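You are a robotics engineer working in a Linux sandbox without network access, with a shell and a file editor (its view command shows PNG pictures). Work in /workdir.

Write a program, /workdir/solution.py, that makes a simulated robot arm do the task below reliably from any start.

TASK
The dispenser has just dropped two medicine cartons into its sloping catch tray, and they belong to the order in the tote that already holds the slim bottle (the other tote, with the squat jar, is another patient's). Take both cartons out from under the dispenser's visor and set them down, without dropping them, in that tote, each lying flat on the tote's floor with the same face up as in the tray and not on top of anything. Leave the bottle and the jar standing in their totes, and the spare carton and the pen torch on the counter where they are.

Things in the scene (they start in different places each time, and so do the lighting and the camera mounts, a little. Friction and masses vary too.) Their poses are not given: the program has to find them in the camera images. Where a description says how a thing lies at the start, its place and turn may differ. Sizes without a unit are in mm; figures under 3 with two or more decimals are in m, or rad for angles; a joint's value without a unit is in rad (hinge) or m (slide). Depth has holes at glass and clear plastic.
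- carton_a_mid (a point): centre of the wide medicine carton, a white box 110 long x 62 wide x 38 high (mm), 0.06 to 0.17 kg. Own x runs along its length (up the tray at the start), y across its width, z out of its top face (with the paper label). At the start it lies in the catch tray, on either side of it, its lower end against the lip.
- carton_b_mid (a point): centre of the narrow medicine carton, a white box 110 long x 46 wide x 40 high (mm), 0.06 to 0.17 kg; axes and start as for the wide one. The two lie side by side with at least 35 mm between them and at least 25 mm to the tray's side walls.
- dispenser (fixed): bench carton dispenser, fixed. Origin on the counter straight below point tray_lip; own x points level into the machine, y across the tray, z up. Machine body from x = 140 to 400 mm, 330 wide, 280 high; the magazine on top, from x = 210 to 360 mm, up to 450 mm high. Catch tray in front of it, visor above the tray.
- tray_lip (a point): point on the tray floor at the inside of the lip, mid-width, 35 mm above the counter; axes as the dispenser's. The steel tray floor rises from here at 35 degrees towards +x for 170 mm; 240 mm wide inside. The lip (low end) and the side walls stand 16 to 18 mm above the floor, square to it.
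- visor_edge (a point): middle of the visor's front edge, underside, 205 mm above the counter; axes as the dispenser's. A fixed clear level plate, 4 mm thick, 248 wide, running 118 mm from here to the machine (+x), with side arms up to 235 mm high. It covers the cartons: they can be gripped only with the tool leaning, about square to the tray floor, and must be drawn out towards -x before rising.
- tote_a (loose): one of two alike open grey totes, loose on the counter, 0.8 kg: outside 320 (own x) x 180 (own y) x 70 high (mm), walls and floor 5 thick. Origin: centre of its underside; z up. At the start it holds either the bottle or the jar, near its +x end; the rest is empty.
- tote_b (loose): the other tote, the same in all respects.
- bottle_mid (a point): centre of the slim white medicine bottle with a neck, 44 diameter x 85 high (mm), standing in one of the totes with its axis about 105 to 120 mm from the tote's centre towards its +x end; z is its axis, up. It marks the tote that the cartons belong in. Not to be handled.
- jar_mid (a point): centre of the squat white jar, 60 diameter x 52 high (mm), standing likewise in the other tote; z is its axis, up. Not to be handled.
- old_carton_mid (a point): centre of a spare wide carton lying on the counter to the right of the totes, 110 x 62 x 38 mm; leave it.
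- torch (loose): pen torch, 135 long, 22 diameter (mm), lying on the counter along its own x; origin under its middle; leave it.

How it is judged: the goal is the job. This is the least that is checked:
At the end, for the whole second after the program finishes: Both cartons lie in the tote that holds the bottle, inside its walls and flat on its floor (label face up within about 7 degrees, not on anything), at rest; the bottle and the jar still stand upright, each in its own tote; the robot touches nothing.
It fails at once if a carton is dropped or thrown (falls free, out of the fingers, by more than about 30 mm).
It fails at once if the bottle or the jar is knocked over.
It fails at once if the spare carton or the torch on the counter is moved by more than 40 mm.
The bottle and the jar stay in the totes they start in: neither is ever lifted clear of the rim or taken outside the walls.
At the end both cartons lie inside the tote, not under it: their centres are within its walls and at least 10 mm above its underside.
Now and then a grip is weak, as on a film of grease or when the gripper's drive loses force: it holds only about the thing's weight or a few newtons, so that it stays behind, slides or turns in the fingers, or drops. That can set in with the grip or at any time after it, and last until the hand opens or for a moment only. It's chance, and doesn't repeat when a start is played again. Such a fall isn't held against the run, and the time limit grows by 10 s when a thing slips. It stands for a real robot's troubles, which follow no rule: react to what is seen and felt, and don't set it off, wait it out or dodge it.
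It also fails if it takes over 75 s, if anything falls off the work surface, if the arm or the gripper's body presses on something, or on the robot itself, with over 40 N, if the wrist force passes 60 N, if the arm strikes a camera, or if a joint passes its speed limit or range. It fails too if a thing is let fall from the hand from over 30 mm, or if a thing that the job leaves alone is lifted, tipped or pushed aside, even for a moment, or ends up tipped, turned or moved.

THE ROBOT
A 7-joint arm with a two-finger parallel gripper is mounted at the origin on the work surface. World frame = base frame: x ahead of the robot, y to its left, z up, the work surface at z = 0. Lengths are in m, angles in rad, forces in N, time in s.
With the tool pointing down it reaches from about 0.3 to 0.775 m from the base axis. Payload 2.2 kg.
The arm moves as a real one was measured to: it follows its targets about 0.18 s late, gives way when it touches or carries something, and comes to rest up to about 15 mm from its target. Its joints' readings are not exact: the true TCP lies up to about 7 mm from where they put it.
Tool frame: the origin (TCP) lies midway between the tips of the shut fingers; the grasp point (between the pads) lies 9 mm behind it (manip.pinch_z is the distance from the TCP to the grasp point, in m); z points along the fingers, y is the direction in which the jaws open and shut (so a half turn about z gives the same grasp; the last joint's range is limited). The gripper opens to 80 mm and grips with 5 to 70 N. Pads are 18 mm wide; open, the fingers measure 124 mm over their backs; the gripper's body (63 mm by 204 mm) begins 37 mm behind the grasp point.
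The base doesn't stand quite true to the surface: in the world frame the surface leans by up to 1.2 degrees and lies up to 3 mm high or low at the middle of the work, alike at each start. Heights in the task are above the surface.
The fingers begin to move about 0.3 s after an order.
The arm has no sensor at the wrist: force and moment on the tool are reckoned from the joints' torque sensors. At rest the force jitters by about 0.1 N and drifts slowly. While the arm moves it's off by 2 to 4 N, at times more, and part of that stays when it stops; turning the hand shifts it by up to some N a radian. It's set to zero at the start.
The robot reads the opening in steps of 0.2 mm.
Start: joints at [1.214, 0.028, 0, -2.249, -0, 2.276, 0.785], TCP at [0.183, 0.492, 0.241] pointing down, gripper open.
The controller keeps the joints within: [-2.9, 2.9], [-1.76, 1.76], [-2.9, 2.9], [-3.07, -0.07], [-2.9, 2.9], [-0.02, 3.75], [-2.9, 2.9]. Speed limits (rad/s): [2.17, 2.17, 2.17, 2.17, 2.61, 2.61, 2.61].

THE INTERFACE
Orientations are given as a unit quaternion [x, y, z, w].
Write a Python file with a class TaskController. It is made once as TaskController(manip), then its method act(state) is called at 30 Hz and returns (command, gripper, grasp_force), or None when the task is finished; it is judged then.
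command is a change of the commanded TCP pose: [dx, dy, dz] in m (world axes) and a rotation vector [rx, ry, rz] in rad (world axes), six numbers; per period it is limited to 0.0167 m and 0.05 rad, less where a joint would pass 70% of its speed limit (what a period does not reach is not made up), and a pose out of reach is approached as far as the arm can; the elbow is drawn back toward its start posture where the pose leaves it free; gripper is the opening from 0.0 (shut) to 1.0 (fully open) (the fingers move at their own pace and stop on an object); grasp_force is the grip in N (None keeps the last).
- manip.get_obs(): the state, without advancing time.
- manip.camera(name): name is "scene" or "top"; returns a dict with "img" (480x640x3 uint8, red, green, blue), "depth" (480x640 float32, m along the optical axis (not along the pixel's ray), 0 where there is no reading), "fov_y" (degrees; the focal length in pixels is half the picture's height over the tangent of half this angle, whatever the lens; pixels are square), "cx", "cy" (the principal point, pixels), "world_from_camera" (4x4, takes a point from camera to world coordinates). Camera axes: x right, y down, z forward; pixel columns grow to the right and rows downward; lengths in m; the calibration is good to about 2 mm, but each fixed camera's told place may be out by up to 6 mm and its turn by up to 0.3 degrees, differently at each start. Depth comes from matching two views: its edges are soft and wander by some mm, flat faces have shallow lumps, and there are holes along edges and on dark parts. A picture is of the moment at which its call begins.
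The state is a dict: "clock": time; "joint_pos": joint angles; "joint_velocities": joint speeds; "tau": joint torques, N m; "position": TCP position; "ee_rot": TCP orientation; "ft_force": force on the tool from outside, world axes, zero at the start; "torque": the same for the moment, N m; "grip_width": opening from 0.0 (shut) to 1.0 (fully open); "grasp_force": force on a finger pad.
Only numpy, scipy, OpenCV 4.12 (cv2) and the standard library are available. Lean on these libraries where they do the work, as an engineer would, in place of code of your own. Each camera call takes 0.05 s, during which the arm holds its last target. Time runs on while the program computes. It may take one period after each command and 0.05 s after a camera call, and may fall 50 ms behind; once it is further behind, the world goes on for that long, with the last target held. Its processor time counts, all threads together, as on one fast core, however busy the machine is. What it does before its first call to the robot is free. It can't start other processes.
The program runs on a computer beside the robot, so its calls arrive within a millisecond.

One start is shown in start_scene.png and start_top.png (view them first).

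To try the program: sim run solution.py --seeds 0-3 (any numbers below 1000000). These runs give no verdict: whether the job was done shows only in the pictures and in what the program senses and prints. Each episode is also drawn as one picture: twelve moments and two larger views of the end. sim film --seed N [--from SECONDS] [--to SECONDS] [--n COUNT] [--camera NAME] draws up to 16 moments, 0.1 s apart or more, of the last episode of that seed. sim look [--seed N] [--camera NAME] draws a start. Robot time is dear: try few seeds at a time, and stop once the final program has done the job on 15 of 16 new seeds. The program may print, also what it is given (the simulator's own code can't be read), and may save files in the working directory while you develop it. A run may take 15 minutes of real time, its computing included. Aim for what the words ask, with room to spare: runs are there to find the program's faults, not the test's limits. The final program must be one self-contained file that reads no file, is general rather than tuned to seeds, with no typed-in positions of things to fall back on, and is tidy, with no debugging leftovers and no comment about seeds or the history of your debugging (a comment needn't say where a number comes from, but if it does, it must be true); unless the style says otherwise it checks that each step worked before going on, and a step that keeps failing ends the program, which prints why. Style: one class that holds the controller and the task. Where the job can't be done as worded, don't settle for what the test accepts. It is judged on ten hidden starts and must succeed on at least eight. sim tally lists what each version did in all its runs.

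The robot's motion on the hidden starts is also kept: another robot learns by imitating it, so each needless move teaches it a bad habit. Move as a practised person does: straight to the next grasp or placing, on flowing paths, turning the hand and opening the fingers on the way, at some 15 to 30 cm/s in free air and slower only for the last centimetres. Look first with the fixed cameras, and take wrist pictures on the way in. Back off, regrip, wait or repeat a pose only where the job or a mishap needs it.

View /workdir/start_scene.png

View /workdir/start_top.png

```bash
cd /workdir; ls -la; sim --help; nproc; python3 -c "import numpy, scipy, cv2; print(numpy.__version__, scipy.__version__, cv2.__version__)"; python3 -c "import matplotlib"
```

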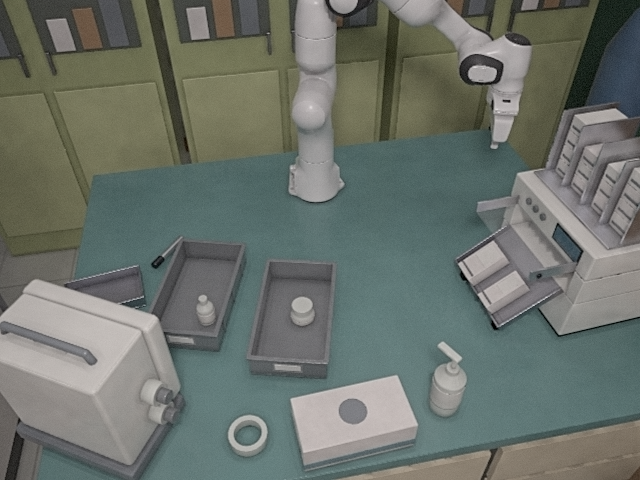

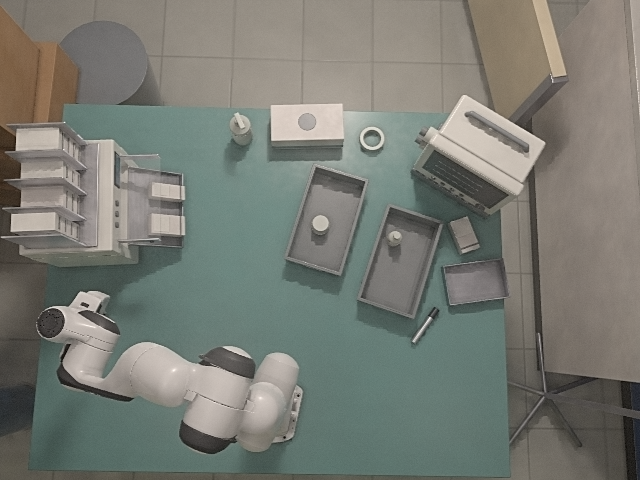

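```text
total 852
drwxr-xr-x  3 agent agent   4096 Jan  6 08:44 .
drwxr-xr-x 23 root  root    4096 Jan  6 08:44 ..
drwxr-xr-x  2 agent agent   4096 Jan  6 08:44 pics
-rw-r--r--  1 agent agent 446959 Jan  1  1970 start_scene.png
-rw-r--r--  1 agent agent 405923 Jan  1  1970 start_top.png
usage: sim [-h] {run,look,film,tally} ...

positional arguments:
  {run,look,film,tally}

options:
  -h, --help            show this help message and exit
4
2.3.5 1.16.1 4.12.0
Traceback (most recent call last):
  File "<string>", line 1, in <module>
    import matplotlib
ModuleNotFoundError: No module named 'matplotlib'
```

```bash
cd /workdir; for c in run look film tally; do sim $c --help; done; ls pics
cat > grab.py <<'E'
import numpy as np, pickle, os, time
class TaskController:
    def __init__(s, manip):
        s.m=manip
    def act(s, st):
        d={n:s.m.camera(n) for n in ("scene","top")}
        d['top2']=s.m.camera('top'); d['scene2']=s.m.camera('scene')
        d['st']=st
        print(st, s.m.pinch_z, [a for a in dir(s.m) if a[0]!='_'])
        print(d['top']['world_from_camera'],d['top']['fov_y'],d['top']['cx'],d['top']['cy'], d['top'].keys())
        print(d['scene']['world_from_camera'],d['scene']['fov_y'])
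        pickle.dump(d,open('data_%d.pkl'%time.time_ns(),'wb'))
        return None
E
sim run grab.py --seeds 0-7; ls . pics
```

```text
usage: sim run [-h] [--seeds SEEDS] [--film] program

positional arguments:
  program

options:
  -h, --help     show this help message and exit
  --seeds SEEDS
  --film
usage: sim look [-h] [--seed SEED] [--camera CAMERA]

options:
  -h, --help       show this help message and exit
  --seed SEED
  --camera CAMERA
usage: sim film [-h] [--seed SEED] [--from START] [--to STOP] [--n N]
                [--camera CAMERA]

options:
  -h, --help       show this help message and exit
  --seed SEED
  --from START
  --to STOP
  --n N
  --camera CAMERA
usage: sim tally [-h] [program]

positional arguments:
  program

options:
  -h, --help  show this help message and exit
seed 0: ran (1.5 s)
  peaks (forces smoothed over 0.04 s; joint_speed as a share of its limit): {'wrist_N': 0.03, 'joint_speed': 0.0}
  printed:
    {'clock': 0.0, 'joint_pos': array([ 1.21389534e+00,  2.66696618e-02,  1.09216792e-04, -2.24793325e+00,
           -1.13262474e-07,  2.27616436e+00,  7.85409276e-01]), 'joint_velocities': array([-0.00186809, -0.00065137, -0.001562  , -0.00024347,  0.00075203,
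            0.00267874,  0.00030178]), 'tau': array([ -0.42282083, -28.87934925,  -0.35472114,  20.70301118,
             0.47940338,   2.21528724,   0.22065012]), 'position': array([0.18350016, 0.49229543, 0.24202624]), 'ee_rot': array([ 8.21364868e-01,  5.70402616e-01,  6.40448322e-04, -4.46495865e-04]), 'ft_force': array([0., 0., 0.]), 'torque': array([-0.00156379, -0.00101152, -0.00235219]), 'grasp_force': 0.0, 'grip_width': 1.0002484472049689} 0.0088 ['MotionError', 'camera', 'get_obs', 'pinch_z']
    [[-0.00732932 -0.98895965  0.14800371  0.19212984]
     [-0.99996832  0.00770818  0.00198642 -0.10892459]
     [-0.00310533 -0.14798446 -0.98898481  1.8582607 ]
     [ 0.          0.          0.          1.        ]] 45.38617566420592 311.69619947179876 243.48267116005692 dict_keys(['img', 'depth', 'fov_y', 'cx', 'cy', 'world_from_camera'])
    [[ 0.16458362  0.6708112  -0.72313523  1.45227274]
     [ 0.98633918 -0.10681833  0.12539887 -0.26485311]
     [ 0.00687487 -0.73389521 -0.67922792  1.08658634]
     [ 0.          0.          0.          1.        ]] 47.483250756507694
seed 1: ran (1.5 s)
  peaks (forces smoothed over 0.04 s; joint_speed as a share of its limit): {'wrist_N': 0.03, 'joint_speed': 0.0}
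  printed:
    {'clock': 0.0, 'joint_pos': array([ 1.21390128e+00,  2.66750996e-02,  1.00941981e-04, -2.24793915e+00,
            1.56288184e-06,  2.27618005e+00,  7.85397548e-01]), 'joint_velocities': array([-1.59554755e-03,  4.07962709e-05,  1.99387237e-03,  1.36889119e-03,
            9.85982693e-04,  1.26401760e-03,  8.35745725e-04]), 'tau': array([ -0.41984002, -28.8571692 ,  -0.34405839,  20.72941404,
             0.49916109,   2.22380593,   0.22030284]), 'position': array([0.18350135, 0.49229557, 0.2420222 ]), 'ee_rot': array([ 8.21362498e-01,  5.70406025e-01,  6.41936699e-04, -4.48166184e-04]), 'ft_force': array([0., 0., 0.]), 'torque': array([ 0.00232116, -0.00531071,  0.00157123]), 'grasp_force': 0.0, 'grip_width': 1.0002484472049689} 0.0088 ['MotionError', 'camera', 'get_obs', 'pinch_z']
    [[-0.02001511 -0.98797389  0.15331991  0.17490357]
     [-0.99975875  0.02116507  0.00587173 -0.09842979]
     [-0.00904615 -0.15316539 -0.98815916  1.87958797]
     [ 0.          0.          0.          1.        ]] 45.38617566420592 311.69619947179876 243.48267116005692 dict_keys(['img', 'depth', 'fov_y', 'cx', 'cy', 'world_from_camera'])
    [[ 0.19014329  0.65467296 -0.73160703  1.45455889]
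     [ 0.98171519 -0.11996614  0.14779515 -0.28612589]
     [ 0.00898942 -0.74633199 -0.66551314  1.04809995]
     [ 0.          0.          0.          1.        ]] 47.483250756507694
seed 2: ran (1.5 s)
  peaks (forces smoothed over 0.04 s; joint_speed as a share of its limit): {'wrist_N': 0.03, 'joint_speed': 0.0}
  printed:
    {'clock': 0.0, 'joint_pos': array([ 1.21390926e+00,  2.66753027e-02,  1.04758176e-04, -2.24793380e+00,
           -4.89263721e-06,  2.27618481e+00,  7.85401502e-01]), 'joint_velocities': array([ 0.00115752,  0.00078442,  0.00109849, -0.00160223,  0.0007559 ,
            0.00031303,  0.00025962]), 'tau': array([ -0.42322097, -28.87752797,  -0.37720822,  20.70276924,
             0.48547985,   2.21679257,   0.19665889]), 'position': array([0.18349731, 0.49230048, 0.24202484]), 'ee_rot': array([ 8.21359064e-01,  5.70410963e-01,  6.47376699e-04, -4.49019632e-04]), 'ft_force': array([0., 0., 0.]), 'torque': array([ 0.00058458,  0.00304978, -0.00166102]), 'grasp_force': 0.0, 'grip_width': 1.0002484472049689} 0.0088 ['MotionError', 'camera', 'get_obs', 'pinch_z']
    [[ 0.01467628 -0.98829318  0.15185912  0.18640246]
     [-0.9997821  -0.01675921 -0.01244528 -0.08149379]
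     [ 0.01484463 -0.15164337 -0.9883238   1.88480821]
     [ 0.          0.          0.          1.        ]] 45.38617566420592 311.69619947179876 243.48267116005692 dict_keys(['img', 'depth', 'fov_y', 'cx', 'cy', 'world_from_camera'])
    [[ 0.16417987  0.66579558 -0.72784697  1.47139169]
     [ 0.98632273 -0.12170457  0.1111552  -0.25864356]
     [-0.01457567 -0.73614146 -0.67667075  1.07212466]
     [ 0.          0.          0.          1.        ]] 47.483250756507694
seed 3: ran (1.5 s)
  peaks (forces smoothed over 0.04 s; joint_speed as a share of its limit): {'wrist_N': 0.03, 'joint_speed': 0.0}
  printed:
    {'clock': 0.0, 'joint_pos': array([ 1.21390351e+00,  2.66742351e-02,  9.88318197e-05, -2.24793448e+00,
            9.54875990e-06,  2.27617693e+00,  7.85403373e-01]), 'joint_velocities': array([ 1.84653649e-04,  1.15226414e-03, -3.86250321e-04, -1.16827817e-03,
           -1.47062606e-04, -1.28472813e-03,  1.65684313e-05]), 'tau': array([ -0.40070244, -28.86805632,  -0.36562826,  20.68251326,
             0.4849032 ,   2.22966642,   0.22493191]), 'position': array([0.18350092, 0.49229711, 0.24202441]), 'ee_rot': array([ 8.21365599e-01,  5.70401558e-01,  6.41208655e-04, -4.51332852e-04]), 'ft_force': array([0., 0., 0.]), 'torque': array([-0.00154483, -0.0021476 , -0.00328405]), 'grasp_force': 0.0, 'grip_width': 1.0002484472049689} 0.0088 ['MotionError', 'camera', 'get_obs', 'pinch_z']
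    [[ 0.02313974 -0.99113302  0.13084299  0.19944265]
     [-0.99971283 -0.02212476  0.0092058  -0.09829496]
     [-0.0062293  -0.13101843 -0.99136036  1.88548486]
     [ 0.          0.          0.          1.        ]] 45.38617566420592 311.69619947179876 243.48267116005692 dict_keys(['img', 'depth', 'fov_y', 'cx', 'cy', 'world_from_camera'])
    [[ 0.16702636  0.66751845 -0.72561788  1.47063205]
     [ 0.98594308 -0.11628654  0.11997371 -0.27408889]
     [-0.00429493 -0.7354567  -0.67755811  1.07335304]
     [ 0.          0.          0.          1.        ]] 47.483250756507694
seed 4: ran (1.5 s)
  peaks (forces smoothed over 0.04 s; joint_speed as a share of its limit): {'wrist_N': 0.03, 'joint_speed': 0.0}
  printed:
    {'clock': 0.0, 'joint_pos': array([ 1.21390268e+00,  2.66753494e-02,  1.03082654e-04, -2.24792972e+00,
            2.80060990e-06,  2.27617652e+00,  7.85390497e-01]), 'joint_velocities': array([-5.43178997e-04, -7.07132890e-04, -8.74090105e-04,  1.96092552e-04,
            5.67755778e-04, -5.24047973e-04,  1.17360365e-05]), 'tau': array([ -0.41526127, -28.89547839,  -0.37373357,  20.70683681,
             0.47481323,   2.24599215,   0.19128578]), 'position': array([0.18350053, 0.4922991 , 0.24202586]), 'ee_rot': array([ 8.21359705e-01,  5.70410043e-01,  6.43974880e-04, -4.50188767e-04]), 'ft_force': array([0., 0., 0.]), 'torque': array([ 0.00609986, -0.00438117,  0.00655055]), 'grasp_force': 0.0, 'grip_width': 1.0002484472049689} 0.0088 ['MotionError', 'camera', 'get_obs', 'pinch_z']
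    [[ 0.01174315 -0.98794358  0.15436835  0.17600396]
     [-0.99985997 -0.00976089  0.01359279 -0.11154501]
     [-0.01192214 -0.15450636 -0.98791986  1.88291451]
     [ 0.          0.          0.          1.        ]] 45.38617566420592 311.69619947179876 243.48267116005692 dict_keys(['img', 'depth', 'fov_y', 'cx', 'cy', 'world_from_camera'])
    [[ 0.16934475  0.6517409  -0.73929436  1.46819946]
     [ 0.98553836 -0.11658237  0.12297435 -0.24900491]
     [-0.00604127 -0.74942801 -0.66205827  1.07311749]
     [ 0.          0.          0.          1.        ]] 47.483250756507694
seed 5: ran (1.5 s)
  peaks (forces smoothed over 0.04 s; joint_speed as a share of its limit): {'wrist_N': 0.03, 'joint_speed': 0.0}
  printed:
    {'clock': 0.0, 'joint_pos': array([ 1.21390396e+00,  2.66690579e-02,  1.01539812e-04, -2.24794352e+00,
            3.92777501e-06,  2.27616907e+00,  7.85388700e-01]), 'joint_velocities': array([-0.00091847, -0.0015316 ,  0.00054832, -0.00027252,  0.00067447,
           -0.00250137, -0.00106886]), 'tau': array([ -0.40601003, -28.90086554,  -0.35340521,  20.67230391,
             0.47081078,   2.21128419,   0.22970146]), 'position': array([0.18349822, 0.49229287, 0.24202251]), 'ee_rot': array([ 8.21359480e-01,  5.70410377e-01,  6.37594345e-04, -4.46254076e-04]), 'ft_force': array([0., 0., 0.]), 'torque': array([-0.00051551,  0.00137985,  0.00221192]), 'grasp_force': 0.0, 'grip_width': 1.0002484472049689} 0.0088 ['MotionError', 'camera', 'get_obs', 'pinch_z']
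    [[-0.01597154 -0.98925474  0.14532712  0.1847383 ]
     [-0.99985051  0.01483872 -0.00887571 -0.08655374]
     [ 0.00662387 -0.14544715 -0.98934385  1.8705626 ]
     [ 0.          0.          0.          1.        ]] 45.38617566420592 311.69619947179876 243.48267116005692 dict_keys(['img', 'depth', 'fov_y', 'cx', 'cy', 'world_from_camera'])
    [[ 0.1586538   0.6682789  -0.7267959   1.4584171 ]
     [ 0.98719529 -0.09501881  0.12812842 -0.2770059 ]
     [ 0.01656623 -0.73781755 -0.67479688  1.07233301]
     [ 0.          0.          0.          1.        ]] 47.483250756507694
seed 6: ran (1.5 s)
  peaks (forces smoothed over 0.04 s; joint_speed as a share of its limit): {'wrist_N': 0.03, 'joint_speed': 0.0}
  printed:
    {'clock': 0.0, 'joint_pos': array([ 1.21389481e+00,  2.66680833e-02,  1.01325497e-04, -2.24793702e+00,
           -6.86452638e-06,  2.27618379e+00,  7.85398966e-01]), 'joint_velocities': array([ 0.00011856, -0.00085304, -0.0006132 ,  0.00033395,  0.00023228,
           -0.00063792,  0.00018824]), 'tau': array([ -0.39645152, -28.85831856,  -0.35377457,  20.70699007,
             0.46100999,   2.22816176,   0.20481716]), 'position': array([0.18350602, 0.49229631, 0.24202714]), 'ee_rot': array([ 8.21363077e-01,  5.70405183e-01,  6.49058030e-04, -4.49206741e-04]), 'ft_force': array([0., 0., 0.]), 'torque': array([0.00268359, 0.00097659, 0.00124467]), 'grasp_force': 0.0, 'grip_width': 1.0002484472049689} 0.0088 ['MotionError', 'camera', 'get_obs', 'pinch_z']
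    [[ 1.26667686e-02 -9.90355152e-01  1.37971832e-01  2.11933715e-01]
     [-9.99919716e-01 -1.25923863e-02  1.41200603e-03 -1.12559546e-01]
     [ 3.39007161e-04 -1.37978640e-01 -9.90435147e-01  1.87251732e+00]
     [ 0.00000000e+00  0.00000000e+00  0.00000000e+00  1.00000000e+00]] 45.38617566420592 311.69619947179876 243.48267116005692 dict_keys(['img', 'depth', 'fov_y', 'cx', 'cy', 'world_from_camera'])
    [[ 0.17835157  0.66673713 -0.72363825  1.45383649]
     [ 0.98395948 -0.11800823  0.13378266 -0.27062424]
     [ 0.0038026  -0.73589106 -0.67708928  1.07908495]
     [ 0.          0.          0.          1.        ]] 47.483250756507694
seed 7: ran (1.5 s)
  peaks (forces smoothed over 0.04 s; joint_speed as a share of its limit): {'wrist_N': 0.03, 'joint_speed': 0.0}
  printed:
    {'clock': 0.0, 'joint_pos': array([ 1.21389699e+00,  2.66755518e-02,  1.00061246e-04, -2.24794580e+00,
            2.84844192e-06,  2.27617099e+00,  7.85398654e-01]), 'joint_velocities': array([ 8.00627577e-05,  2.84120446e-04,  1.51104626e-03, -1.31161597e-03,
            5.39742082e-04,  5.78449817e-04, -6.86208233e-04]), 'tau': array([ -0.37730957, -28.89290774,  -0.39066342,  20.72751537,
             0.47318242,   2.19144143,   0.2222803 ]), 'position': array([0.18350212, 0.49229025, 0.24201827]), 'ee_rot': array([ 8.21364532e-01,  5.70403108e-01,  6.35025990e-04, -4.43946974e-04]), 'ft_force': array([0., 0., 0.]), 'torque': array([-0.00327579,  0.00219375,  0.005943  ]), 'grasp_force': 0.0, 'grip_width': 1.0002484472049689} 0.0088 ['MotionError', 'camera', 'get_obs', 'pinch_z']
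    [[ 0.02941921 -0.98707591  0.15752984  0.17148893]
     [-0.99951644 -0.02746244  0.0145843  -0.10779825]
     [-0.01006966 -0.15788273 -0.98740653  1.86361342]
     [ 0.          0.          0.          1.        ]] 45.38617566420592 311.69619947179876 243.48267116005692 dict_keys(['img', 'depth', 'fov_y', 'cx', 'cy', 'world_from_camera'])
    [[ 0.1922213   0.65532625 -0.73047825  1.44600657]
     [ 0.98116838 -0.1427208   0.1301514  -0.28189114]
     [-0.01896281 -0.74174003 -0.67041937  1.04756716]
     [ 0.          0.          0.          1.        ]] 47.483250756507694
8 run
.:
data_1799225153098723593.pkl
data_1799225153103597276.pkl
data_1799225153123718401.pkl
data_1799225153142955165.pkl
data_1799225157299627768.pkl
data_1799225157437005946.pkl
data_1799225157471563671.pkl
data_1799225157574204364.pkl
grab.py
pics
start_scene.png
start_top.png

pics:
```

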